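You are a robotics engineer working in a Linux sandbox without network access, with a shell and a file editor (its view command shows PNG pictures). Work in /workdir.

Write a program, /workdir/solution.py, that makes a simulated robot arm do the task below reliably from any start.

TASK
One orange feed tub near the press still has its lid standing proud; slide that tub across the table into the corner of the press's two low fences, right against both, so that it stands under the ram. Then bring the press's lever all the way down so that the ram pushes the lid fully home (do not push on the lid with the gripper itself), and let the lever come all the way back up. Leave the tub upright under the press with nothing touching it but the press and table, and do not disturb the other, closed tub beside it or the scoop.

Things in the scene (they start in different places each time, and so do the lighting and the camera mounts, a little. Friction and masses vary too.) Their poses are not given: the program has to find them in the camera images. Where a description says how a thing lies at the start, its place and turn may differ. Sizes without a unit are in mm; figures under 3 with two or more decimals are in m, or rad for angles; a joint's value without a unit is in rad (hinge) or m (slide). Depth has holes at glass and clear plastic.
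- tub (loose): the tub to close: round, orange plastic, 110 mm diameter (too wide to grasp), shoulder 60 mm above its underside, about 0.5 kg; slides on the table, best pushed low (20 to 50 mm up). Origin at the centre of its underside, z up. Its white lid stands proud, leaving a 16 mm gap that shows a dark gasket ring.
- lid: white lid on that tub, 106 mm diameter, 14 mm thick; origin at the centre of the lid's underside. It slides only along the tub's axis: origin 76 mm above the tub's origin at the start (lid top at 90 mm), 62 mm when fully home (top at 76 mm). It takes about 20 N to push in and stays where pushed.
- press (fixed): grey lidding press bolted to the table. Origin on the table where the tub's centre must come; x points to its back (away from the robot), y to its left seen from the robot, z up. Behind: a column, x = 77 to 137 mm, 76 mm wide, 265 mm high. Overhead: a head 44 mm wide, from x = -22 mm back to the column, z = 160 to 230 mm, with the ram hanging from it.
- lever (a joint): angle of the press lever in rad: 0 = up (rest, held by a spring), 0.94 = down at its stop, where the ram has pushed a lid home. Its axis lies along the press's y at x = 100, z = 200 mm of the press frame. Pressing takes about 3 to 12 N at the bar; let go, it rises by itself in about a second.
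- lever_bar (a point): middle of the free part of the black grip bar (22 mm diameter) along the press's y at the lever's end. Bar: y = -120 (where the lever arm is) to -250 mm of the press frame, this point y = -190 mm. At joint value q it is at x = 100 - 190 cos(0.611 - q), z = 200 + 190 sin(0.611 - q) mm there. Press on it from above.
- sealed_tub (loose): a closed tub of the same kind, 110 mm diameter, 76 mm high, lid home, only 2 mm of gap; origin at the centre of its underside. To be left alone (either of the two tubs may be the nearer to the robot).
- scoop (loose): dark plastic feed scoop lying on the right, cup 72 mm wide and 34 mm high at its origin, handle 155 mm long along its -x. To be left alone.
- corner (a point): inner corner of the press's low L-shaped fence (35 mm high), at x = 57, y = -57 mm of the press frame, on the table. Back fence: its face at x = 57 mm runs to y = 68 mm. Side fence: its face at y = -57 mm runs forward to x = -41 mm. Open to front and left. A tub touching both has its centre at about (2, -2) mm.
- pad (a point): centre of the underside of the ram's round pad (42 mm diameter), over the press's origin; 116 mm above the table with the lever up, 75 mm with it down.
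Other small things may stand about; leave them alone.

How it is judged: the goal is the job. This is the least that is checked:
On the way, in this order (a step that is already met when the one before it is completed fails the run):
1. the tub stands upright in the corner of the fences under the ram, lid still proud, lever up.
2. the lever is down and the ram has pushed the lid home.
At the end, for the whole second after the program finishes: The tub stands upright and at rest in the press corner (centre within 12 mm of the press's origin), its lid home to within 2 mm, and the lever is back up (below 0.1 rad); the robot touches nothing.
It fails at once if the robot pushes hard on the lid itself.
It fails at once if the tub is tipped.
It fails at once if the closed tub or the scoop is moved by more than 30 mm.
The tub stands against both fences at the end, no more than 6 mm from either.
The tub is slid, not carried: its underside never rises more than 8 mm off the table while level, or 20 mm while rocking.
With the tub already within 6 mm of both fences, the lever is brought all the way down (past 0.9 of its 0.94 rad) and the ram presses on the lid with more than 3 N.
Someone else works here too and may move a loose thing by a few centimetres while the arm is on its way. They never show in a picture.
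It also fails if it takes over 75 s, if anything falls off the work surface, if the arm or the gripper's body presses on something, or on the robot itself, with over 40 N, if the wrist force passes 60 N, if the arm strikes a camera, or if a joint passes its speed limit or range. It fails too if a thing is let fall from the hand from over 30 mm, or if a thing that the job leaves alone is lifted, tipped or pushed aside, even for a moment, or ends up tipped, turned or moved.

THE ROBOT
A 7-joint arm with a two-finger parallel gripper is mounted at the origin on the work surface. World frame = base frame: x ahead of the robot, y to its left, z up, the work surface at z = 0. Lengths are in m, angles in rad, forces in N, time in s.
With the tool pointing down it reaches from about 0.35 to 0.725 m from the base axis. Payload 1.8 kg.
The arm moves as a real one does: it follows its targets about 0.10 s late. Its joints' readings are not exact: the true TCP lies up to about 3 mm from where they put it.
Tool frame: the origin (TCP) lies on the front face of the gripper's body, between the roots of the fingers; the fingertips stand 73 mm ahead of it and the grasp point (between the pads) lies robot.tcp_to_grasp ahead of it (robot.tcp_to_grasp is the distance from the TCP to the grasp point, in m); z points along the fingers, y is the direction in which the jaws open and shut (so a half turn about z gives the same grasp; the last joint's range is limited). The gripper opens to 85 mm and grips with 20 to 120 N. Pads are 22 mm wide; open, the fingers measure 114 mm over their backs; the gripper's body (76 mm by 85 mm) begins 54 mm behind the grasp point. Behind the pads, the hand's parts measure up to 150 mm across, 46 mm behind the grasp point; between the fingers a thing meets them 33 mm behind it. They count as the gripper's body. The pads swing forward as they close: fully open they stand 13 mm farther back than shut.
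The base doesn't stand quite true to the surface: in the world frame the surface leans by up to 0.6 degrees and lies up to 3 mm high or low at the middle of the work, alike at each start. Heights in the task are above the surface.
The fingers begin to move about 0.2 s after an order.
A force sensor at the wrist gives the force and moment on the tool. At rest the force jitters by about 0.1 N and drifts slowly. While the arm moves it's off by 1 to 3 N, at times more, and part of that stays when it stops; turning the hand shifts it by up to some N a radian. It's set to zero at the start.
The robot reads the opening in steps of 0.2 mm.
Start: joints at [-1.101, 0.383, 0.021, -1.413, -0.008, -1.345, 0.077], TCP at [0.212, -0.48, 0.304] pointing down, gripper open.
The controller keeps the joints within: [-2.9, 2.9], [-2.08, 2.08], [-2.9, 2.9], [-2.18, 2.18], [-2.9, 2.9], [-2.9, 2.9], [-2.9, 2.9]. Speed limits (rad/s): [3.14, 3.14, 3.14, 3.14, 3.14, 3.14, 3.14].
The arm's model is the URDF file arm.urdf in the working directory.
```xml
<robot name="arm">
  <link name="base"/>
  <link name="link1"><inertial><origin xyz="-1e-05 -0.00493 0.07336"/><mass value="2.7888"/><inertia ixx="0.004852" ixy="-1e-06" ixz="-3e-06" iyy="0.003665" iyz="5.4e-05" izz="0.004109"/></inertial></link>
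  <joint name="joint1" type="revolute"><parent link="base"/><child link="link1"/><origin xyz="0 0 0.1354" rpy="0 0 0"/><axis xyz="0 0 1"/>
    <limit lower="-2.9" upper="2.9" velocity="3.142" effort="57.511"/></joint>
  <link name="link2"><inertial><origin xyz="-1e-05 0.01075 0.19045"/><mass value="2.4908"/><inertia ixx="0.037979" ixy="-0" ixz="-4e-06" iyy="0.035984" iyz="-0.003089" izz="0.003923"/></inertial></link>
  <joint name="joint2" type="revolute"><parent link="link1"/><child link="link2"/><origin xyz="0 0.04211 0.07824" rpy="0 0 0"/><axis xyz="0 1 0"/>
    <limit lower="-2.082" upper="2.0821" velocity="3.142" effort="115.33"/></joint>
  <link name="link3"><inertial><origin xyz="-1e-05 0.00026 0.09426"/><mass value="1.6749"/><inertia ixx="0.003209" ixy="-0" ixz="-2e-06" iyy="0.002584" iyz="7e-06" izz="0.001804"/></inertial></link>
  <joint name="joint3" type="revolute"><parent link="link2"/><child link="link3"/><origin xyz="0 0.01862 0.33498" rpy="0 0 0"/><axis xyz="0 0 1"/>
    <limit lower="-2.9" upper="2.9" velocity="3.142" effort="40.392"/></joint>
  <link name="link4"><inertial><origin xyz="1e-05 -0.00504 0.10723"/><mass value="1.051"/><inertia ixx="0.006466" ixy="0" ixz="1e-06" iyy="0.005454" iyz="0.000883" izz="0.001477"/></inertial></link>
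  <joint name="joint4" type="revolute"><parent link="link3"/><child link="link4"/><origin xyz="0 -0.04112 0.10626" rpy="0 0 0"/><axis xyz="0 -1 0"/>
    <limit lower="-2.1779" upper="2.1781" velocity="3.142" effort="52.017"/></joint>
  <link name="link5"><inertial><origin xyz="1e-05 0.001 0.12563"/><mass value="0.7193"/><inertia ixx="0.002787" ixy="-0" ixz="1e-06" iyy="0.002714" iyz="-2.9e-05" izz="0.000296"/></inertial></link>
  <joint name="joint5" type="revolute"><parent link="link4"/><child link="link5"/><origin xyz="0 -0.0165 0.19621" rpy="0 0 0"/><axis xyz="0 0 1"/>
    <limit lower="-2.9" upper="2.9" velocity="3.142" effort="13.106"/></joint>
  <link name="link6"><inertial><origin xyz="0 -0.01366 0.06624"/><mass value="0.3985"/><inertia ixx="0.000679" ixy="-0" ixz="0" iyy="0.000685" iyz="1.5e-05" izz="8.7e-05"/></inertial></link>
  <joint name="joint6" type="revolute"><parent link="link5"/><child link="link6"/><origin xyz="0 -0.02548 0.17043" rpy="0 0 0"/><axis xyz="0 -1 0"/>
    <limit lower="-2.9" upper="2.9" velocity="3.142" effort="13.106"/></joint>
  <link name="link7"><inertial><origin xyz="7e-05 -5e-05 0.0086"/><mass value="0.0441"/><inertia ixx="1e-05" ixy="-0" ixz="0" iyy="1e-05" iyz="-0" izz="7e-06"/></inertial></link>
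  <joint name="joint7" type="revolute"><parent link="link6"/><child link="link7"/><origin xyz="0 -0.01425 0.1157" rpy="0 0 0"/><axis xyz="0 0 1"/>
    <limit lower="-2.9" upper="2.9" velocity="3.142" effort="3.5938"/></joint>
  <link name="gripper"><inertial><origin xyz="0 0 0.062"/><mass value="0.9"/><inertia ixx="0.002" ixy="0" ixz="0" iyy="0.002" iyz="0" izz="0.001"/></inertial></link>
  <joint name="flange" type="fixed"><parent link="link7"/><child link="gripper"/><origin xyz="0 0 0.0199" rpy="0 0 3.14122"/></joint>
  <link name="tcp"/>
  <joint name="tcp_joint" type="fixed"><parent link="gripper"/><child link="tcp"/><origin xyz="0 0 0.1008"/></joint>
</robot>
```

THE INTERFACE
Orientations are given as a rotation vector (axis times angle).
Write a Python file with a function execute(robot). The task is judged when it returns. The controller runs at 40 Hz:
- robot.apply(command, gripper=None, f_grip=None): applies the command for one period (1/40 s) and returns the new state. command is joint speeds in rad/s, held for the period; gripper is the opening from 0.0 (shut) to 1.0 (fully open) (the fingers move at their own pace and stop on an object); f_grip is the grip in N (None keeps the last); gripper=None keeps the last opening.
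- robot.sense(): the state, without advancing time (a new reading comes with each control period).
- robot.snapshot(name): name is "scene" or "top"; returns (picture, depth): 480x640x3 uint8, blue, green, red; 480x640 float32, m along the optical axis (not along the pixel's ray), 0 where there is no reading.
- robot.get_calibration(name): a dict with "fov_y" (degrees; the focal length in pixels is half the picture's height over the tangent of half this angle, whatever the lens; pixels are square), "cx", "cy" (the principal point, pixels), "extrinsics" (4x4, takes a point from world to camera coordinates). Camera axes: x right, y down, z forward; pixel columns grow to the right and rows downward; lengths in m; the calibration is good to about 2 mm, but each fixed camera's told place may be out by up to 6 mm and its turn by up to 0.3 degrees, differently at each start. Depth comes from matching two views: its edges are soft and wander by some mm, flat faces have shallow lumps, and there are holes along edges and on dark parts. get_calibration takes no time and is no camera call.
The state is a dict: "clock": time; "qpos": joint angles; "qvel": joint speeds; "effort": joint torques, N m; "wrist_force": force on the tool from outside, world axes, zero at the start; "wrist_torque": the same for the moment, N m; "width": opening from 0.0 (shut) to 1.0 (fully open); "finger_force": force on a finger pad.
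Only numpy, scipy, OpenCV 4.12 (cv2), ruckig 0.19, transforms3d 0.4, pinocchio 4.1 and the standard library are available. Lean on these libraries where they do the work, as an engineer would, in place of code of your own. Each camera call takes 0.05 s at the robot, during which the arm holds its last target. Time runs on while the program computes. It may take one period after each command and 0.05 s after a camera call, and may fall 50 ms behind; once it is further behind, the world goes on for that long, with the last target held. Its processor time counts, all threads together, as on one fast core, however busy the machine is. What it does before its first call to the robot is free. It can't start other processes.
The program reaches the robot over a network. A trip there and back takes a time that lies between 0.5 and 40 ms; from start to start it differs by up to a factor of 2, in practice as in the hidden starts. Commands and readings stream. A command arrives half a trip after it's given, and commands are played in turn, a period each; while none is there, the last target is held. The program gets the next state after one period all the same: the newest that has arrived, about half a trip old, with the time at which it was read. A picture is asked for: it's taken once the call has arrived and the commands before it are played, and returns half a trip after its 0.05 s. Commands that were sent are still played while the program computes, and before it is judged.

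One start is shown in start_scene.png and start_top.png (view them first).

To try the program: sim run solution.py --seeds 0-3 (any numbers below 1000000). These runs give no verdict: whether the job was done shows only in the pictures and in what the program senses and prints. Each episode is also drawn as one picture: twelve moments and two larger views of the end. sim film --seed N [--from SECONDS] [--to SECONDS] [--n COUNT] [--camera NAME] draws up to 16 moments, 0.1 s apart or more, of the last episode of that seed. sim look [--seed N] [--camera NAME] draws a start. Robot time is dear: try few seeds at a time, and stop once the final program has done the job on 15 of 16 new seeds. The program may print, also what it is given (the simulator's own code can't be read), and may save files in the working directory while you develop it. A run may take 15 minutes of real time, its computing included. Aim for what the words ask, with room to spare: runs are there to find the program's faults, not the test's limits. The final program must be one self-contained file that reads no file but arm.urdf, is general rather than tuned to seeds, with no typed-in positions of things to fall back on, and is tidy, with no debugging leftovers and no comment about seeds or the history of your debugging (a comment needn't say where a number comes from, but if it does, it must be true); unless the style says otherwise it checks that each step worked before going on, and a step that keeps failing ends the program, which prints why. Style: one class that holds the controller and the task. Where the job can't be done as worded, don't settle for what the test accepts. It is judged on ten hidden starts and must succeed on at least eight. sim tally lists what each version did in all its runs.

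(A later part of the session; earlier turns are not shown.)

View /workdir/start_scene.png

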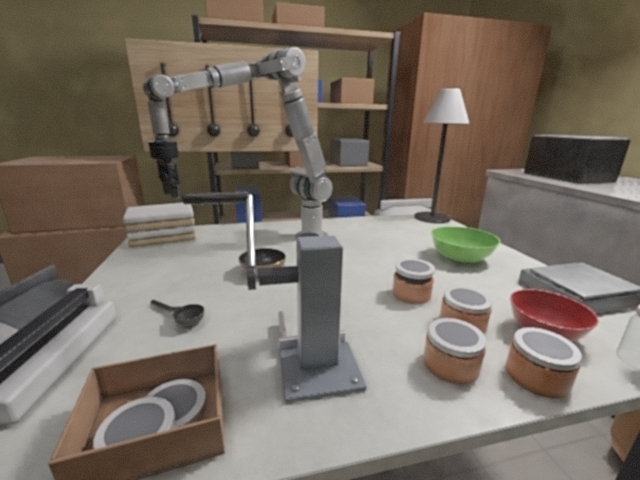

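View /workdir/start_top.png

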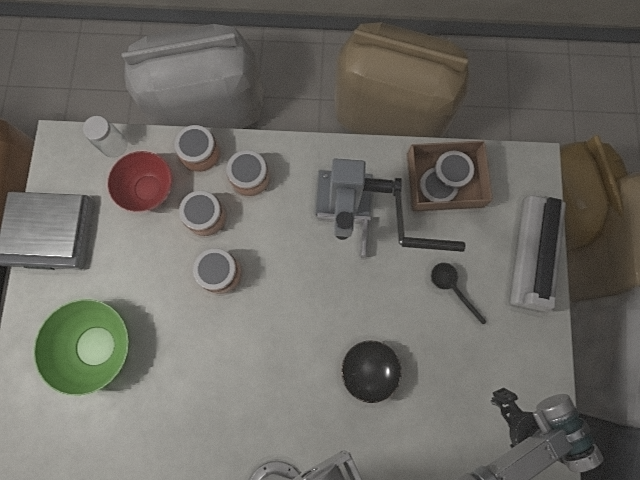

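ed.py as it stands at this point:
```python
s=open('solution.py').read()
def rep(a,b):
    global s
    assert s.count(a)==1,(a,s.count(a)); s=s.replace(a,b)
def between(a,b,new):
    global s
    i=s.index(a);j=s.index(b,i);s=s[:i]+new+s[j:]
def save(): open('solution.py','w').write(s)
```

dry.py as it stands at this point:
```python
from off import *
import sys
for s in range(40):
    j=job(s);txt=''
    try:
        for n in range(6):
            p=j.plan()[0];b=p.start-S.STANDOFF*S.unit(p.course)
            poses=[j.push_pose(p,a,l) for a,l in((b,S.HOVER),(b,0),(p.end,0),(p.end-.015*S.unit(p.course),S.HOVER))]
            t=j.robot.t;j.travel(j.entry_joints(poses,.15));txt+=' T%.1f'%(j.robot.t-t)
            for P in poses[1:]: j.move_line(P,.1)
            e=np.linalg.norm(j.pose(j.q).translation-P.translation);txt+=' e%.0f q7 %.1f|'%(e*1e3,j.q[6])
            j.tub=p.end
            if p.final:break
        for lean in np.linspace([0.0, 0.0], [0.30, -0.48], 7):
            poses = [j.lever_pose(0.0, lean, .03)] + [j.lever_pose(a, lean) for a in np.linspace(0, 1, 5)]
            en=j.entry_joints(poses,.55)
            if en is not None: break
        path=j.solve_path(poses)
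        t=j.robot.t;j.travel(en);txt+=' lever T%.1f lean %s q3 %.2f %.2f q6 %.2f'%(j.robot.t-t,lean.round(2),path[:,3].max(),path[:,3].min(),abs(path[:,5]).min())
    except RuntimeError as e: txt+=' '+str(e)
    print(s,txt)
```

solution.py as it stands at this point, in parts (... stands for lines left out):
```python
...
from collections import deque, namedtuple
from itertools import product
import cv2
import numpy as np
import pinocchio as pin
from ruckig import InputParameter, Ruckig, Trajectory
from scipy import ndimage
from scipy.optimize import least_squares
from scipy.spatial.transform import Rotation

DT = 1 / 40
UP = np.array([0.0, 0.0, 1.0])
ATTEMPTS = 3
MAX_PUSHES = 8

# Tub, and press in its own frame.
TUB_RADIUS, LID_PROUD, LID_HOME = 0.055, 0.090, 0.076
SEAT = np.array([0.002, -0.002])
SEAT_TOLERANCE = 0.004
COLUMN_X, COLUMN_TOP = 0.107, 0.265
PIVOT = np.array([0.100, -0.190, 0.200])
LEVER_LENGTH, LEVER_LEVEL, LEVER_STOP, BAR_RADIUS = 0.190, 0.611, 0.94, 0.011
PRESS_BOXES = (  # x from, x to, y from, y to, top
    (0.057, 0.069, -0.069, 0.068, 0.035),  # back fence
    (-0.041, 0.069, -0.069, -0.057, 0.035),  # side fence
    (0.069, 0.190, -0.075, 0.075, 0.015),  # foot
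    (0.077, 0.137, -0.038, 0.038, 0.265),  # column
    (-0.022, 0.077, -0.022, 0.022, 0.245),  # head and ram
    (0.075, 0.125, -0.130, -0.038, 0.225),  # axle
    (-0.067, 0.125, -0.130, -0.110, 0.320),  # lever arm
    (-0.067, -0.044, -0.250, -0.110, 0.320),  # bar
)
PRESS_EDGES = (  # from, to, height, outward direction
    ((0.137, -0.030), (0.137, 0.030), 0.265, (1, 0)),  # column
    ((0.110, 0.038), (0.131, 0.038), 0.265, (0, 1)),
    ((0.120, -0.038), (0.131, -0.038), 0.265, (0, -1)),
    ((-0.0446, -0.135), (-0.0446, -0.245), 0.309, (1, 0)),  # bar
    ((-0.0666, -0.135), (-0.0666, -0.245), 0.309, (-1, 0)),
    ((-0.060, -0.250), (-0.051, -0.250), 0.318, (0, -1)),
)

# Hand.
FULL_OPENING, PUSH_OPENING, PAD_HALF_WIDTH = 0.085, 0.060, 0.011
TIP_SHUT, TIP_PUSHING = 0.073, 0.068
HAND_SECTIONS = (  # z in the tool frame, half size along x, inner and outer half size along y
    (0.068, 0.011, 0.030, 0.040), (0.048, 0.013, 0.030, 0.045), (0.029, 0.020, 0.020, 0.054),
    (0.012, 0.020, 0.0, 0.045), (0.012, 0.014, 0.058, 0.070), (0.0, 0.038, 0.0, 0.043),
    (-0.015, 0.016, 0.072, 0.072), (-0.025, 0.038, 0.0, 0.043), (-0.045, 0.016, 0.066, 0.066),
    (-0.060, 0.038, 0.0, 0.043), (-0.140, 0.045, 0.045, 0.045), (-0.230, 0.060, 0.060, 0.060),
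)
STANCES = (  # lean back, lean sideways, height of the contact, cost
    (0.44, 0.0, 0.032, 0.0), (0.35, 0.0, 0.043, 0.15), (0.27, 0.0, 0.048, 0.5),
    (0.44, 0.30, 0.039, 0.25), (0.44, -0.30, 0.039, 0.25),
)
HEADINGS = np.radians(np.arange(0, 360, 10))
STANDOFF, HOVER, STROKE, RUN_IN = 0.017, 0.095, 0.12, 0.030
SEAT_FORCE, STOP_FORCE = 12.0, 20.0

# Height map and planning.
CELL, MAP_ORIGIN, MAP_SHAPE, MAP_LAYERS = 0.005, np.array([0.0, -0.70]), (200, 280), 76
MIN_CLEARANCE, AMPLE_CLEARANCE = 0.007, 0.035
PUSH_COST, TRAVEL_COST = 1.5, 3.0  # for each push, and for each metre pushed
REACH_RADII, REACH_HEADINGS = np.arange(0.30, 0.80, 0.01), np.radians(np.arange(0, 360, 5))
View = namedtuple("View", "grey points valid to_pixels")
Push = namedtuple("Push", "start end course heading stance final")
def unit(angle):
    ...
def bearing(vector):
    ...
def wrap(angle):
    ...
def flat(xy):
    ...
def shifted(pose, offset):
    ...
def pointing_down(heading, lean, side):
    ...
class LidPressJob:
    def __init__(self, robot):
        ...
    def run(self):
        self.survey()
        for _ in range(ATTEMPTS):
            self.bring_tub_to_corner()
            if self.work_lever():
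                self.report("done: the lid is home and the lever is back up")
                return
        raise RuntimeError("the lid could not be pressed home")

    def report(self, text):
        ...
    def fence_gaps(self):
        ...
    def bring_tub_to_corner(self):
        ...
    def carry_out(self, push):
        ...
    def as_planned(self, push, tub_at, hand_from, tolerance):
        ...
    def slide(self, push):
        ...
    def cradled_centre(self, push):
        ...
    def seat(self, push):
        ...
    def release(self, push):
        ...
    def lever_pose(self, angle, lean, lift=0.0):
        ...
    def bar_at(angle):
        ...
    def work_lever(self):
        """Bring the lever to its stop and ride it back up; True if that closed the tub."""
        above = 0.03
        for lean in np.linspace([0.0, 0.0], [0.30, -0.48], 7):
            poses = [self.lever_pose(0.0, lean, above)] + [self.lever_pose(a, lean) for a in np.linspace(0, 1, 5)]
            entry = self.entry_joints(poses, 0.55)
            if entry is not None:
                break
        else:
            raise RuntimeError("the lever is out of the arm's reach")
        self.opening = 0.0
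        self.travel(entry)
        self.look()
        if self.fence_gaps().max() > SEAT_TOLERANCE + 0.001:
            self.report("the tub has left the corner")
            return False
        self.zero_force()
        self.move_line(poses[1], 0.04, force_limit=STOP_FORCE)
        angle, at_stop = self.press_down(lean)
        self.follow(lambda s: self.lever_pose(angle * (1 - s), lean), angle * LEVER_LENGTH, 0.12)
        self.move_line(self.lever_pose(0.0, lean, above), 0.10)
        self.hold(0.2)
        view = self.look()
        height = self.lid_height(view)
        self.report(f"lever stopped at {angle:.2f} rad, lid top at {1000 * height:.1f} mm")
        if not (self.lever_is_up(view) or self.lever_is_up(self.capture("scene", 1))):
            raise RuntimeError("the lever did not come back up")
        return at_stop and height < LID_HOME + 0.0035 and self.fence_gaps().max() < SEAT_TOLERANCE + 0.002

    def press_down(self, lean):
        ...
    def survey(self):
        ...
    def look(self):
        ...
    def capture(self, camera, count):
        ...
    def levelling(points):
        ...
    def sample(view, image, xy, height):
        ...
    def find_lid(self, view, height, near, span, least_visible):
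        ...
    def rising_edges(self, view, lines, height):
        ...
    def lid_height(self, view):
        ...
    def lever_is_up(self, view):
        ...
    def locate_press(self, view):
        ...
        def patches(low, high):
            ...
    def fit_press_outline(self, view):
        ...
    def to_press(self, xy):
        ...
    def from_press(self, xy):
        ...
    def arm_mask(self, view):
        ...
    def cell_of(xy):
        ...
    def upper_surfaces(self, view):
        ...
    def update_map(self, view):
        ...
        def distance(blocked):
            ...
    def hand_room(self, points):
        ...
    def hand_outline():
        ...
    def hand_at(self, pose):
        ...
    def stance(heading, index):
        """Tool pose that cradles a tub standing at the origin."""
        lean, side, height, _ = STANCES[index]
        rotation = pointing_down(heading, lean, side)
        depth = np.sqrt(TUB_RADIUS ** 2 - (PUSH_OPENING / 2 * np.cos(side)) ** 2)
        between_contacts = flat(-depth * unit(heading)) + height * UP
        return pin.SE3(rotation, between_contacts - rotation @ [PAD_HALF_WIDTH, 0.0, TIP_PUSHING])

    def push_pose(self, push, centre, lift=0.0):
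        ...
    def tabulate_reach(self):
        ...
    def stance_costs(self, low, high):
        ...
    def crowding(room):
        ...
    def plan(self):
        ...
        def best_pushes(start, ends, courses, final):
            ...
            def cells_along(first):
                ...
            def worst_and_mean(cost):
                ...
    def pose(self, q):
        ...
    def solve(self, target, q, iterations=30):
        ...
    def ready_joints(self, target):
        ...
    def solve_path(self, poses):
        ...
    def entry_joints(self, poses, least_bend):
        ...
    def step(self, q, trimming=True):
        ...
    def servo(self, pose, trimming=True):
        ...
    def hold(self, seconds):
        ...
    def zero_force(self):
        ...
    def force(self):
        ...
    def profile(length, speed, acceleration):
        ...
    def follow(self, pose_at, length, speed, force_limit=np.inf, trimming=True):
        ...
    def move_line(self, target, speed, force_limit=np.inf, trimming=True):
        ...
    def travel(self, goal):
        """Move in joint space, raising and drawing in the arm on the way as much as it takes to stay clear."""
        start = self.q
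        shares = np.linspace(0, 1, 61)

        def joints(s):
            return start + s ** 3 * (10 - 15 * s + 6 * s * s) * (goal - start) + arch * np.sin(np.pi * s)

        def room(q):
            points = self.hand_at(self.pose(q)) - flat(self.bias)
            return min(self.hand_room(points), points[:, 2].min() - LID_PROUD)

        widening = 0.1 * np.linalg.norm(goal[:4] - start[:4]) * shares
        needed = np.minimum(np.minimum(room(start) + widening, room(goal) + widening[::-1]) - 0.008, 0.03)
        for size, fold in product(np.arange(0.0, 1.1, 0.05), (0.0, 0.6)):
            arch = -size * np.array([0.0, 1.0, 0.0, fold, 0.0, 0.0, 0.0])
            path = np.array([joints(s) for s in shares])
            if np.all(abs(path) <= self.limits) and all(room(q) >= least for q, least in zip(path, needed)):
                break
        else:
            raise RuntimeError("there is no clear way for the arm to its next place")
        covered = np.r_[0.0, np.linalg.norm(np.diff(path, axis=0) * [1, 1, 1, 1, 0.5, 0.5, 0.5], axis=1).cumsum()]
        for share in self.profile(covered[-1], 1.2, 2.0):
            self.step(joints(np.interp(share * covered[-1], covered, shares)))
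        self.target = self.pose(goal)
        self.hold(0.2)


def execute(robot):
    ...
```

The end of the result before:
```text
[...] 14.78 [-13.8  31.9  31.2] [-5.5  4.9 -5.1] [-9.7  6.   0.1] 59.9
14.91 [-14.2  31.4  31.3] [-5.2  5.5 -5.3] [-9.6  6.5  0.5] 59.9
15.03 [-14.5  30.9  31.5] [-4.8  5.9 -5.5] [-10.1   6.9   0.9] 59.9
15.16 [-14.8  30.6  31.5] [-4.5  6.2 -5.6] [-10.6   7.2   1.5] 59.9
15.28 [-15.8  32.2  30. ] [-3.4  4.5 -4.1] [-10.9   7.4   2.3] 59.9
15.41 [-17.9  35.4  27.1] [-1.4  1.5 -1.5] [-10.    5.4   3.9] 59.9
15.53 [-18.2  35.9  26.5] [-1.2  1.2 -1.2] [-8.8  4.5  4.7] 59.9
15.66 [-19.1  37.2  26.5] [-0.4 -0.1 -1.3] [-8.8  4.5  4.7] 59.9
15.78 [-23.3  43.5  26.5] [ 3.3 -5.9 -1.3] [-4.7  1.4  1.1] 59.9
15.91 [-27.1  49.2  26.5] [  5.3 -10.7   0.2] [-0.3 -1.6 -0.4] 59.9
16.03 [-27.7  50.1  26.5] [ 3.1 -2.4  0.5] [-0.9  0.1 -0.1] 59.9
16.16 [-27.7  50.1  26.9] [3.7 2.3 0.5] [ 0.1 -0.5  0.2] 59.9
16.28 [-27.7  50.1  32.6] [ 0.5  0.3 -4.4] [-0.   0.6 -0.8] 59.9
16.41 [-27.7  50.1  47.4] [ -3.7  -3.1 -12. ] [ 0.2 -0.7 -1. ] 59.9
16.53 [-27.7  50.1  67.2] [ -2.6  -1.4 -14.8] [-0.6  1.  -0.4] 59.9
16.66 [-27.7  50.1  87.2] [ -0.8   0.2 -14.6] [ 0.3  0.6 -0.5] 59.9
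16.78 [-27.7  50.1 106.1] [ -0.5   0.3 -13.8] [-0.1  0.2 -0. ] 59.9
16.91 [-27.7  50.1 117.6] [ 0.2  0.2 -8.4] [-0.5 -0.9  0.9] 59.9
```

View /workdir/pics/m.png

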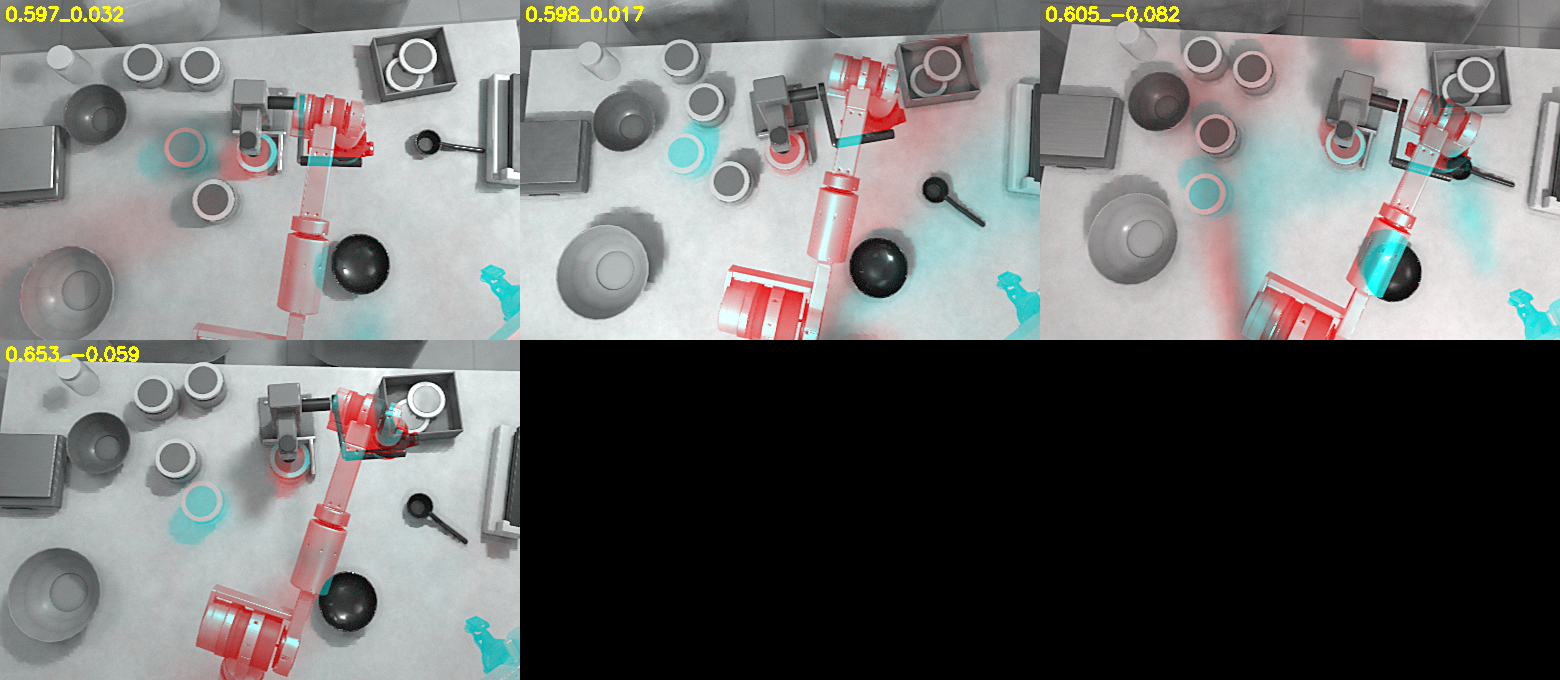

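```bash
cd /workdir; python3 - <<'E'
from ed import *
rep("FULL_OPENING, PUSH_OPENING, PAD_HALF_WIDTH = 0.085, 0.060, 0.011","FULL_OPENING, PUSH_OPENING = 0.085, 0.060\nPAD_CONTACT = 0.009  # from the middle of a fingertip to where it touches the tub")
rep("[PAD_HALF_WIDTH, 0.0","[PAD_CONTACT, 0.0")
rep("0.095, 0.12, 0.030","0.095, 0.14, 0.030")
rep("self.profile(covered[-1], 1.2, 2.0)","self.profile(covered[-1], 1.3, 2.4)")
rep("""        self.follow(lambda s: self.lever_pose(angle * (1 - s), lean), angle * LEVER_LENGTH, 0.12)
""","""        if self.follow(lambda s: self.lever_pose(angle * (1 - s), lean), angle * LEVER_LENGTH, 0.12, 35.0) < 1:
            raise RuntimeError("the hand is caught on the lever")
""")
rep("""                return
        raise RuntimeError("the lid could not be pressed home")""","""                return
            if self.state["clock"] > LAST_RETRY:
                break
        raise RuntimeError("the lid could not be pressed home")""")
rep("ATTEMPTS = 3\nMAX_PUSHES = 8\n","ATTEMPTS, MAX_PUSHES = 3, 10\nLAST_RETRY = 64.0  # after this many seconds there is no time to work the lever again\n")
save()
E
rm data/reach*; python3 dry.py | grep -v lever; cat solution.py; awk 'length>120' solution.py; python3 -m pyflakes solution.py
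```

```text
reach 8.277527332305908
"""Slide the open feed tub into the corner of the lidding press and press its lid home.

The half-open hand leans away from the tub, so its two fingertips cradle the round wall
and the hand stays clear of the lid. Straight pushes are planned on a height map and
checked with the camera as they go; the last millimetres and the lever's stop are felt for.
Things are located in the top camera's levelled frame; `bias` takes that to the arm's frame.
"""
from collections import deque, namedtuple
from itertools import product

import cv2
import numpy as np
import pinocchio as pin
from ruckig import InputParameter, Ruckig, Trajectory
from scipy import ndimage
from scipy.optimize import least_squares
from scipy.spatial.transform import Rotation

DT = 1 / 40
UP = np.array([0.0, 0.0, 1.0])
ATTEMPTS, MAX_PUSHES = 3, 10
LAST_RETRY = 64.0  # after this many seconds there is no time to work the lever again

# Tub, and press in its own frame.
TUB_RADIUS, LID_PROUD, LID_HOME = 0.055, 0.090, 0.076
SEAT = np.array([0.002, -0.002])
SEAT_TOLERANCE = 0.004
COLUMN_X, COLUMN_TOP = 0.107, 0.265
PIVOT = np.array([0.100, -0.190, 0.200])
LEVER_LENGTH, LEVER_LEVEL, LEVER_STOP, BAR_RADIUS = 0.190, 0.611, 0.94, 0.011
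PRESS_BOXES = (  # x from, x to, y from, y to, top
    (0.057, 0.069, -0.069, 0.068, 0.035),  # back fence
    (-0.041, 0.069, -0.069, -0.057, 0.035),  # side fence
    (0.069, 0.190, -0.075, 0.075, 0.015),  # foot
    (0.077, 0.137, -0.038, 0.038, 0.265),  # column
    (-0.022, 0.077, -0.022, 0.022, 0.245),  # head and ram
    (0.075, 0.125, -0.130, -0.038, 0.225),  # axle
    (-0.067, 0.125, -0.130, -0.110, 0.320),  # lever arm
    (-0.067, -0.044, -0.250, -0.110, 0.320),  # bar
)
PRESS_EDGES = (  # from, to, height, outward direction
    ((0.137, -0.030), (0.137, 0.030), 0.265, (1, 0)),  # column
    ((0.110, 0.038), (0.131, 0.038), 0.265, (0, 1)),
    ((0.120, -0.038), (0.131, -0.038), 0.265, (0, -1)),
    ((-0.0446, -0.135), (-0.0446, -0.245), 0.309, (1, 0)),  # bar
    ((-0.0666, -0.135), (-0.0666, -0.245), 0.309, (-1, 0)),
    ((-0.060, -0.250), (-0.051, -0.250), 0.318, (0, -1)),
)

# Hand.
FULL_OPENING, PUSH_OPENING = 0.085, 0.060
PAD_CONTACT = 0.009  # from the middle of a fingertip to where it touches the tub
TIP_SHUT, TIP_PUSHING = 0.073, 0.068
HAND_SECTIONS = (  # z in the tool frame, half size along x, inner and outer half size along y
    (0.068, 0.011, 0.030, 0.040), (0.048, 0.013, 0.030, 0.045), (0.029, 0.020, 0.020, 0.054),
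    (0.012, 0.020, 0.0, 0.045), (0.012, 0.014, 0.058, 0.070), (0.0, 0.038, 0.0, 0.043),
    (-0.015, 0.016, 0.072, 0.072), (-0.025, 0.038, 0.0, 0.043), (-0.045, 0.016, 0.066, 0.066),
    (-0.060, 0.038, 0.0, 0.043), (-0.140, 0.045, 0.045, 0.045), (-0.230, 0.060, 0.060, 0.060),
)
STANCES = (  # lean back, lean sideways, height of the contact, cost
    (0.44, 0.0, 0.032, 0.0), (0.35, 0.0, 0.043, 0.15), (0.27, 0.0, 0.048, 0.5),
    (0.44, 0.30, 0.039, 0.25), (0.44, -0.30, 0.039, 0.25),
)
HEADINGS = np.radians(np.arange(0, 360, 10))
STANDOFF, HOVER, STROKE, RUN_IN = 0.017, 0.095, 0.14, 0.030
SEAT_FORCE, STOP_FORCE = 12.0, 20.0

# Height map and planning.
CELL, MAP_ORIGIN, MAP_SHAPE, MAP_LAYERS = 0.005, np.array([0.0, -0.70]), (200, 280), 76
MIN_CLEARANCE, AMPLE_CLEARANCE = 0.007, 0.035
PUSH_COST, TRAVEL_COST = 1.5, 3.0  # for each push, and for each metre pushed
REACH_RADII, REACH_HEADINGS = np.arange(0.30, 0.80, 0.01), np.radians(np.arange(0, 360, 5))

View = namedtuple("View", "grey points valid to_pixels")
Push = namedtuple("Push", "start end course heading stance final")


def unit(angle):
    return np.stack([np.cos(angle), np.sin(angle)], axis=-1)


def bearing(vector):
    return np.arctan2(vector[..., 1], vector[..., 0])


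def wrap(angle):
    return (angle + np.pi) % (2 * np.pi) - np.pi


def flat(xy):
    return np.array([xy[0], xy[1], 0.0])


def shifted(pose, offset):
    return pin.SE3(pose.rotation, pose.translation + offset)


def pointing_down(heading, lean, side):
    """Tool rotation with the fingers swung by `lean` towards `heading` and rolled about it."""
    return Rotation.from_euler("ZXY", [heading, side, -lean]).as_matrix() @ np.diag([1.0, -1.0, -1.0])


class LidPressJob:
    def __init__(self, robot):
        self.robot = robot
        self.model = pin.buildModelFromUrdf("arm.urdf")
        self.data = self.model.createData()
        self.tcp = self.model.getFrameId("tcp")
        self.limits = self.model.upperPositionLimit - 0.06
        self.hand = self.hand_outline()
        self.bias = np.zeros(2)
        self.half_turn = False
        self.reach = self.tabulate_reach()
        self.cells = MAP_ORIGIN + CELL * np.moveaxis(np.indices(MAP_SHAPE), 0, -1)
        self.clutter = np.zeros(MAP_SHAPE, np.float32)
        self.camera_poses = {}
        self.barred = []
        self.state = robot.sense()
        self.q = self.state["qpos"].copy()
        self.recent = deque([self.q] * 5, maxlen=5)
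        self.trim = np.zeros(7)
        self.target = self.pose(self.q)
        self.yielding, self.rise = False, 0.0
        self.tare = np.zeros(3)
        self.opening = 1.0

    # ------------------------------------------------------------------ the task

    def run(self):
        self.survey()
        for _ in range(ATTEMPTS):
            self.bring_tub_to_corner()
            if self.work_lever():
                self.report("done: the lid is home and the lever is back up")
                return
            if self.state["clock"] > LAST_RETRY:
                break
        raise RuntimeError("the lid could not be pressed home")

    def report(self, text):
        print(f"{self.state['clock']:5.1f} s  {text}")

    def fence_gaps(self):
        """Gaps between the tub and the back and side fences."""
        return (self.to_press(self.tub) - SEAT) * [-1, 1]

    def bring_tub_to_corner(self):
        for _ in range(MAX_PUSHES):
            if self.fence_gaps().max() < SEAT_TOLERANCE:
                return
            self.carry_out(self.plan()[0])
        if self.fence_gaps().max() >= SEAT_TOLERANCE:
            raise RuntimeError("the tub could not be brought against both fences")

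    def carry_out(self, push):
        """Make one push, or as much of it as the scene allows; end with the hand raised."""
        behind = push.start - STANDOFF * unit(push.course)
        poses = [self.push_pose(push, at, lift) for at, lift in
                 ((behind, HOVER), (behind, 0.0), (push.end, 0.0), (push.end, HOVER))]
        entry = self.entry_joints(poses, 0.15)
        if entry is None:
            self.barred.append((push.stance, round(push.heading / HEADINGS[1])))
            return
        self.barred.clear()
        self.opening = PUSH_OPENING / FULL_OPENING
        self.travel(entry)
        if not self.as_planned(push, push.start, behind, 0.005):
            return
        self.zero_force()
        completed = False
        if self.move_line(poses[1], 0.12, force_limit=12.0) and self.as_planned(push, push.start, behind, 0.008):
            self.zero_force()
            self.yielding = True
            completed = self.slide(push)
            if completed and push.final:
                self.seat(push)
            self.release(push)
        self.move_line(shifted(self.target, (poses[0].translation[2] - self.target.translation[2]) * UP), 0.16)
        if push.final or not completed:
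            self.look()
        self.report(f"gaps to the fences {np.round(1000 * self.fence_gaps(), 1)} mm")

    def as_planned(self, push, tub_at, hand_from, tolerance):
        """Look again: is the tub where it should be, and the rest of the push still clear?"""
        self.look()
        if np.linalg.norm(self.tub - tub_at) > tolerance:
            self.report("the tub is not where it was expected")
            return False
        hand = self.hand_at(self.stance(push.heading, push.stance))
        tub_room = self.tub_room[tuple(self.cell_of(np.linspace(self.tub, push.end, 30)).T)].min()
        hand_room = min(self.hand_room(hand + flat(at)) for at in np.linspace(hand_from, push.end, 30))
        if min(tub_room, hand_room) < MIN_CLEARANCE / 2:
            self.report("something is in the way")
            return False
        return True

    def slide(self, push):
        """Push in strokes with a look after each. A final push stops short of the corner."""
        length = np.linalg.norm(push.end - push.start) - (RUN_IN if push.final else 0.0)
        if length < 0.015:
            return True
        for distance in np.linspace(0, length, int(length / STROKE) + 2)[1:]:
            at = push.start + distance * unit(push.course)
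            if not self.move_line(self.push_pose(push, at), 0.08, force_limit=16.0):
                self.report("the tub met resistance")
                return False
            if not self.as_planned(push, at, at, 0.020):
                return False
            if distance > 0.035:
                self.bias = self.cradled_centre(push) - self.tub
        return True

    def cradled_centre(self, push):
        """Centre, in the arm's frame, of a tub that lies against both fingertips."""
        offset = self.stance(push.heading, push.stance).translation
        return (self.pose(self.state["qpos"]).translation - offset)[:2]

    def seat(self, push):
        """Run the tub in until it meets a fence, then lean it along each fence into the corner."""
        goal = self.push_pose(push, self.from_press(SEAT))
        self.move_line(goal, 0.03, force_limit=9.0)
        diagonal = self.press_yaw - np.pi / 4
        first = np.copysign(0.45, wrap(push.course - diagonal))
        for swing in (first, -first, 0.0):
            angle = push.heading + np.clip(wrap(diagonal + swing - push.heading), -0.55, 0.55)
            steady = 0.0
            for _ in range(int(1.8 / DT)):
                shortfall = SEAT_FORCE * unit(angle) + self.force()[:2]
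                moved = shifted(self.target, flat(0.002 * DT * shortfall))
                beyond = (moved.translation - goal.translation)[:2] @ unit(angle)
                self.servo(moved if beyond < 0.03 else self.target, trimming=False)
                steady = steady + DT if np.linalg.norm(shortfall) < 2.5 else 0.0
                if steady > 0.25:
                    break
        self.report(f"leaned the tub into the corner with {np.linalg.norm(self.force()[:2]):.1f} N")

    def release(self, push):
        """Back off from the tub. The arm gives under load, so start from where it really is."""
        self.target = shifted(self.target, self.rise * UP)
        self.yielding, self.rise = False, 0.0
        actual = pin.SE3(self.target.rotation, self.pose(self.state["qpos"]).translation)
        for back in (0.0, STANDOFF) if push.final else (STANDOFF,):
            self.move_line(shifted(actual, flat(-back * unit(push.heading))), 0.08, trimming=False)
        self.hold(0.05)

    def lever_pose(self, angle, lean, lift=0.0):
        """Shut fingertips on top of the bar at a lever angle, rolling on it without slip."""
        follow = 0.4
        rotation = pointing_down(0.0, lean[0] + follow * angle, lean[1])
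        across = np.array([np.cos(lean[0] + follow * angle), 0.0, np.sin(lean[0] + follow * angle)])
        normal = np.cross(across, [0.0, 1.0, 0.0])
        roll = BAR_RADIUS * (1 - follow) * (LEVER_STOP / 2 - angle)
        tip = self.bar_at(angle) + (BAR_RADIUS + lift) * normal + roll * across
        press = pin.SE3(pin.rpy.rpyToMatrix(0.0, 0.0, self.press_yaw), flat(self.press_xy + self.bias))
        return press * pin.SE3(rotation, tip - TIP_SHUT * rotation[:, 2])

    @staticmethod
    def bar_at(angle):
        return PIVOT + LEVER_LENGTH * np.array([-np.cos(LEVER_LEVEL - angle), 0.0, np.sin(LEVER_LEVEL - angle)])

    def work_lever(self):
        """Bring the lever to its stop and ride it back up; True if that closed the tub."""
        above = 0.03
        for lean in np.linspace([0.0, 0.0], [0.30, -0.48], 7):
            poses = [self.lever_pose(0.0, lean, above)] + [self.lever_pose(a, lean) for a in np.linspace(0, 1, 5)]
            entry = self.entry_joints(poses, 0.55)
            if entry is not None:
                break
        else:
            raise RuntimeError("the lever is out of the arm's reach")
        self.opening = 0.0
        self.travel(entry)
        self.look()
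        if self.fence_gaps().max() > SEAT_TOLERANCE + 0.001:
            self.report("the tub has left the corner")
            return False
        self.zero_force()
        self.move_line(poses[1], 0.04, force_limit=STOP_FORCE)
        angle, at_stop = self.press_down(lean)
        if self.follow(lambda s: self.lever_pose(angle * (1 - s), lean), angle * LEVER_LENGTH, 0.12, 35.0) < 1:
            raise RuntimeError("the hand is caught on the lever")
        self.move_line(self.lever_pose(0.0, lean, above), 0.10)
        self.hold(0.2)
        view = self.look()
        height = self.lid_height(view)
        self.report(f"lever stopped at {angle:.2f} rad, lid top at {1000 * height:.1f} mm")
        if not (self.lever_is_up(view) or self.lever_is_up(self.capture("scene", 1))):
            raise RuntimeError("the lever did not come back up")
        return at_stop and height < LID_HOME + 0.0035 and self.fence_gaps().max() < SEAT_TOLERANCE + 0.002

    def press_down(self, lean):
        """Follow the bar's arc, slowing as the force builds, until the lever bears on its stop."""
        swing = 0.85
        share = self.follow(lambda s: self.lever_pose(swing * s, lean), swing * LEVER_LENGTH, 0.08, 28.0)
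        if share < 1:
            return swing * share, False
        angle, bearing_time = swing, 0.0
        for _ in range(int(6.0 / DT)):
            resisting = np.cos(angle - LEVER_LEVEL) * UP - np.sin(angle - LEVER_LEVEL) * flat(unit(self.press_yaw))
            load = self.force() @ resisting
            angle += np.clip(0.0015 * (STOP_FORCE - load), -0.025, 0.025) * DT / LEVER_LENGTH
            self.servo(self.lever_pose(angle, lean), trimming=False)
            bearing_time = bearing_time + DT if load > STOP_FORCE - 2.0 else 0.0
            if bearing_time > 0.5 or angle > LEVER_STOP + 0.12:
                break
        return angle, bearing_time > 0.5 and angle > LEVER_STOP - 0.04

    # ------------------------------------------------------------------ perception

    def survey(self):
        """Find the press and the open tub, and map what stands around them."""
        view = self.capture("top", 3)
        self.locate_press(view)
        self.tub = self.find_lid(view, LID_PROUD, self.press_xy, 0.55, 0.75)
        if self.tub is None:
            raise RuntimeError("no tub with a proud lid is in sight")
        self.lid_top = LID_PROUD
        self.update_map(view)
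        # The two cameras err independently, so their mean is the better first guess.
        second = self.find_lid(self.capture("scene", 1), LID_PROUD, self.tub, 0.03, 0.5)
        if second is not None:
            self.bias = (second - self.tub) / 2
< truncated lines 324-529 >
... HAND_SECTIONS
                          for y in np.linspace(inner, outer, int(np.ceil((outer - inner) / 0.023)) + 1)
                          for x, side in product((-1, 1), (-1, 1))], axis=0)

    def hand_at(self, pose):
        return self.hand @ pose.rotation.T + pose.translation

    @staticmethod
    def stance(heading, index):
        """Tool pose that cradles a tub standing at the origin."""
        lean, side, height, _ = STANCES[index]
        rotation = pointing_down(heading, lean, side)
        depth = np.sqrt(TUB_RADIUS ** 2 - (PUSH_OPENING / 2 * np.cos(side)) ** 2)
        between_contacts = flat(-depth * unit(heading)) + height * UP
        return pin.SE3(rotation, between_contacts - rotation @ [PAD_CONTACT, 0.0, TIP_PUSHING])

    def push_pose(self, push, centre, lift=0.0):
        return shifted(self.stance(push.heading, push.stance), flat(centre + self.bias) + lift * UP)

    def tabulate_reach(self):
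        """Cost of the arm's stretch in a stance, low or hovering, by stance, heading off radial and radius."""
        table = np.zeros((len(STANCES), len(REACH_HEADINGS), len(REACH_RADII)), np.float32)
        middle = len(REACH_RADII) // 2
        for index, h, lift in np.ndindex(*table.shape[:2], 2):
            stance = self.stance(REACH_HEADINGS[h], index)
            for sweep in (range(middle, len(REACH_RADII)), range(middle, -1, -1)):
                q = None
                for r in sweep:
                    pose = shifted(stance, [REACH_RADII[r], 0.0, lift * HOVER])
                    q, solved = self.solve(pose, self.ready_joints(pose) if q is None else q, 15)
                    cost = 10 * max(q[3] + 0.65, 0.0) ** 2
                    if not (solved and -2.09 < q[3] < -0.40):
                        q, cost = None, np.inf
                    table[index, h, r] = max(table[index, h, r], cost)
        return table

    def stance_costs(self, low, high):
        """Cost of every stance and heading for a tub in each cell of a window of the map."""
        places = self.cells[low[0]:high[0], low[1]:high[1]]
        pad = 60
        room = np.pad(self.room, ((0, 0), (pad, pad), (pad, pad)), mode="edge")
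        radii = np.clip(np.rint((np.linalg.norm(places, axis=-1) - REACH_RADII[0]) / 0.01).astype(int),
                        0, len(REACH_RADII) - 1)
        off_radial = np.rint((HEADINGS[:, None, None] - bearing(places)) / REACH_HEADINGS[1]).astype(int)
        costs = np.empty((len(STANCES), len(HEADINGS), *radii.shape), np.float32)
        for index, h in np.ndindex(costs.shape[:2]):
            stance = self.stance(HEADINGS[h], index)
            least = np.full(radii.shape, AMPLE_CLEARANCE, np.float32)
            for i, j, k in np.rint(self.hand_at(stance) / CELL).astype(int):
                i, j = i + pad, j + pad
                np.minimum(least, room[k, low[0] + i:high[0] + i, low[1] + j:high[1] + j], out=least)
            costs[index, h] = self.crowding(least) + self.reach[index, off_radial[h] % len(REACH_HEADINGS), radii]
        for stance_and_heading in self.barred:
            costs[stance_and_heading] = np.inf
        return costs

    @staticmethod
    def crowding(room):
        return np.where(room < MIN_CLEARANCE, np.inf, 8 * np.maximum(1 - room / AMPLE_CLEARANCE, 0) ** 3)

    def plan(self):
        """Cheapest chain of straight pushes into the corner (A* over a grid of stops)."""
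        aim = self.from_press(SEAT + [-0.004, 0.004])
        diagonal = self.press_yaw - np.pi / 4
        low = self.cell_of(np.minimum(self.tub, aim) - [0.24, 0.10])
        high = self.cell_of(np.maximum(self.tub, aim) + 0.12)
        stance_cost = self.stance_costs(low, high)
        window = np.s_[low[0]:high[0], low[1]:high[1]]
        final_cost = self.crowding(self.tub_room[window])
        open_cost = final_cost + self.crowding(self.fence_room[window] + 0.004) / 3
        surcharge = np.array([s[3] for s in STANCES])[:, None, None]

        def best_pushes(start, ends, courses, final):
            """For each end the least cost, and the course, heading and stance that give it."""
            lengths = np.linalg.norm(ends - start, axis=1)

            def cells_along(first):
                cells = np.clip(self.cell_of(np.linspace(first, ends, 24, axis=1)), low, high - 1) - low
                return cells[..., 0], cells[..., 1]

            def worst_and_mean(cost):
                return 0.7 * cost.max(axis=-1) + 0.3 * cost.mean(axis=-1)

            h = (np.rint(courses / HEADINGS[1]).astype(int) + np.array([[-1], [0], [1]])) % len(HEADINGS)
            rows, columns = cells_along(start - STANDOFF * unit(courses))
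            cost = worst_and_mean(stance_cost[:, h[..., None], rows, columns]) + surcharge
            cost += 2 * wrap(HEADINGS[h] - courses) ** 2 + PUSH_COST + TRAVEL_COST * lengths
            cost += worst_and_mean((final_cost if final else open_cost)[cells_along(np.tile(start, (len(ends), 1)))])
            if final:
                askew = abs(wrap(HEADINGS[h] - diagonal))
                # From outside the fences the course must not graze their ends.
                enters = abs(wrap(courses - diagonal)) < np.where(lengths < 0.06, 0.95, 0.75)
                cost += np.where((askew < 0.7) & enters, (askew / 0.45) ** 4, np.inf)
            cost = cost.reshape(-1, len(ends))
            choice, n = cost.argmin(axis=0), np.arange(len(ends))
            return cost[choice, n], np.c_[courses, HEADINGS[h[choice % 3, n]], choice // 3]

        stops = np.vstack([self.tub, self.cells[window][::3, ::3][np.isfinite(open_cost[::3, ::3])]])
        to_go = PUSH_COST + TRAVEL_COST * np.linalg.norm(stops - aim, axis=1)
        spent, chains = np.full(len(stops), np.inf), {0: []}
        spent[0], waiting = 0.0, np.ones(len(stops), bool)
        best_cost, best_chain = np.inf, None
        while True:
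            promise = np.where(waiting, spent + to_go, np.inf)
            u = promise.argmin()
            if promise[u] >= best_cost:
                break
            waiting[u] = False
            way = aim - stops[u]
            # Close to the corner the fences guide the tub, so any course will do that passes near it.
            courses = diagonal + np.linspace(-0.7, 0.7, 9) if np.linalg.norm(way) < RUN_IN else bearing(way[None])
            costs, hows = best_pushes(stops[u], np.tile(aim, (len(courses), 1)), courses, True)
            costs += spent[u] + (unit(courses + np.pi / 2) @ way / 0.01) ** 2
            if costs.min() < best_cost:
                how = hows[costs.argmin()]
                best_cost, best_chain = costs.min(), chains[u] + [Push(stops[u], aim, *how[:2], int(how[2]), True)]
            lengths = np.linalg.norm(stops - stops[u], axis=1)
            bound = spent[u] + PUSH_COST + TRAVEL_COST * lengths
            targets = np.flatnonzero(waiting & (lengths > 0.03) & (bound < spent) & (bound + to_go < best_cost))
            if len(targets):
                ends = stops[targets]
                for v, cost, how in zip(targets, *best_pushes(stops[u], ends, bearing(ends - stops[u]), False)):
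                    if spent[u] + cost < spent[v]:
                        spent[v] = spent[u] + cost
                        chains[v] = chains[u] + [Push(stops[u], stops[v], *how[:2], int(how[2]), False)]
        if best_chain is None:
            raise RuntimeError("no way to the corner leaves the other things untouched")
        return best_chain

    # ------------------------------------------------------------------ kinematics

    def pose(self, q):
        """Tool pose; a half turn of the symmetric hand is hidden from the task."""
        pin.framesForwardKinematics(self.model, self.data, q)
        pose = self.data.oMf[self.tcp]
        return pin.SE3(pose.rotation * ([-1, -1, 1] if self.half_turn else 1), pose.translation)

    def solve(self, target, q, iterations=30):
        """Damped least-squares inverse kinematics that is slow to swing the elbow sideways."""
        mobility = np.array([1.0, 1.0, 0.15, 1.0, 1.0, 1.0, 1.0])
        for _ in range(iterations):
            pose = self.pose(q)
            error = np.r_[target.translation - pose.translation, pin.log3(target.rotation @ pose.rotation.T)]
            if error @ error < 1e-10:
                break
            jacobian = pin.computeFrameJacobian(self.model, self.data, q, self.tcp, pin.LOCAL_WORLD_ALIGNED)
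            change = mobility * (jacobian.T @ np.linalg.solve(mobility * jacobian @ jacobian.T + 1e-4 * np.eye(6), error))
            q = np.clip(q + change / max(1.0, abs(change).max() / 0.3), -self.limits, self.limits)
        return q, error @ error < 1e-6

    def ready_joints(self, target):
        """An elbow-up posture to start the search for `target` from."""
        q = np.array([bearing(target.act(-0.24 * UP)), 0.7, 0.0, -1.4, 0.0, -1.0, 0.0])
        q[6] = np.clip(bearing((self.pose(q).rotation.T @ target.rotation)[:, 0]), -2.8, 2.8)
        return q

    def solve_path(self, poses):
        """Joints along straight lines through the poses, or None if the arm can't follow them."""
        path = [self.ready_joints(poses[0])]
        for a, b in zip(poses[:1] + poses, poses):
            for s in np.linspace(0.1, 1, 10):
                q, solved = self.solve(pin.SE3.Interpolate(a, b, s), path[-1])
                if not solved:
                    return None
                path.append(q)
        return np.array(path[1:])

    def entry_joints(self, poses, least_bend):
        """Joints at the first pose, the hand turned the way that suits the whole path; None if out of reach."""
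        options = []
        for self.half_turn in (False, True):
            path = self.solve_path(poses)
            if path is not None and path[:, 3].max() < -least_bend:
                options.append((abs(path[0, 6] - self.q[6]) + 10 * max(abs(path[:, 6]).max() - 2.4, 0),
                                self.half_turn, path[0]))
        if not options:
            return None
        _, self.half_turn, q = min(options, key=lambda option: option[0])
        return q

    # ------------------------------------------------------------------ control

    def step(self, q, trimming=True):
        """Aim at joints q for one period.

        The arm sags by some millimetres, so at low speed a trim slowly closes the gap between
        the readings and the targets of 0.1 s ago. It is frozen while leaning on something fixed.
        """
        change = q - self.q
        self.q = self.q + change / max(1.0, abs(change).max() / (2.2 * DT))
        trim = self.trim
        if trimming and abs(np.diff(self.recent, axis=0)).max() < 0.5 * DT:
            trim = np.clip(trim + 2.0 * DT * (self.recent[0] - self.state["qpos"]), -0.03, 0.03)
        speeds = (self.q - self.recent[-1] + trim - self.trim) / DT
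        self.state = self.robot.apply(speeds, gripper=self.opening, f_grip=60.0)
        self.recent.append(self.q)
        self.trim = trim

    def servo(self, pose, trimming=True):
        """Aim at a tool pose for one period.

        The fingertips stick to the tub's wall and would wedge it against the table, so while
        `yielding` the hand floats up and down a little to keep its weight off the tub.
        """
        self.target = pose
        if self.yielding:
            climb = np.clip(0.001 * (self.force()[2] + 0.7), -0.002, 0.010)
            self.rise = np.clip(self.rise + climb * DT, -0.003, 0.006)
        self.step(self.solve(shifted(pose, self.rise * UP), self.q, 5)[0], trimming)

    def hold(self, seconds):
        for _ in range(round(seconds / DT)):
            self.servo(self.target)

    def zero_force(self):
        readings = []
        for _ in range(4):
            self.hold(DT)
            readings.append(self.state["wrist_force"])
        self.tare = np.mean(readings, axis=0)

    def force(self):
        return self.state["wrist_force"] - self.tare

    @staticmethod
    def profile(length, speed, acceleration):
        """Share of the way covered after each period of a smooth move from rest to rest."""
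        length = max(length, 1e-4)
        request, trajectory = InputParameter(1), Trajectory(1)
        request.current_position, request.target_position = [0.0], [length]
        request.max_velocity, request.max_acceleration, request.max_jerk = [speed], [acceleration], [8 * acceleration]
        Ruckig(1).calculate(request, trajectory)
        times = np.minimum(np.arange(DT, trajectory.duration + DT, DT), trajectory.duration)
        return [trajectory.at_time(t)[0][0] / length for t in times]

    def follow(self, pose_at, length, speed, force_limit=np.inf, trimming=True):
        """Follow pose_at(0..1) until the force passes the limit; returns the share of the way covered."""
        for share in self.profile(length, speed, 0.6):
            self.servo(pose_at(share), trimming)
            if np.linalg.norm(self.force()) > force_limit:
                return share
        return 1

    def move_line(self, target, speed, force_limit=np.inf, trimming=True):
        start = self.target
        length = np.linalg.norm(target.translation - start.translation)
        return self.follow(lambda s: pin.SE3.Interpolate(start, target, s), length, speed, force_limit, trimming) == 1

    def travel(self, goal):
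        """Move in joint space, raising and drawing in the arm on the way as much as it takes to stay clear."""
        start = self.q
        shares = np.linspace(0, 1, 61)

        def joints(s):
            return start + s ** 3 * (10 - 15 * s + 6 * s * s) * (goal - start) + arch * np.sin(np.pi * s)

        def room(q):
            points = self.hand_at(self.pose(q)) - flat(self.bias)
            return min(self.hand_room(points), points[:, 2].min() - LID_PROUD)

        widening = 0.1 * np.linalg.norm(goal[:4] - start[:4]) * shares
        needed = np.minimum(np.minimum(room(start) + widening, room(goal) + widening[::-1]) - 0.008, 0.03)
        for size, fold in product(np.arange(0.0, 1.1, 0.05), (0.0, 0.6)):
            arch = -size * np.array([0.0, 1.0, 0.0, fold, 0.0, 0.0, 0.0])
            path = np.array([joints(s) for s in shares])
            if np.all(abs(path) <= self.limits) and all(room(q) >= least for q, least in zip(path, needed)):
                break
        else:
            raise RuntimeError("there is no clear way for the arm to its next place")
        covered = np.r_[0.0, np.linalg.norm(np.diff(path, axis=0) * [1, 1, 1, 1, 0.5, 0.5, 0.5], axis=1).cumsum()]
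        for share in self.profile(covered[-1], 1.3, 2.4):
            self.step(joints(np.interp(share * covered[-1], covered, shares)))
        self.target = self.pose(goal)
        self.hold(0.2)


def execute(robot):
    job = LidPressJob(robot)
    try:
        job.run()
    except RuntimeError as reason:
        print(f"stopped: {reason}")
            change = mobility * (jacobian.T @ np.linalg.solve(mobility * jacobian @ jacobian.T + 1e-4 * np.eye(6), error))
```

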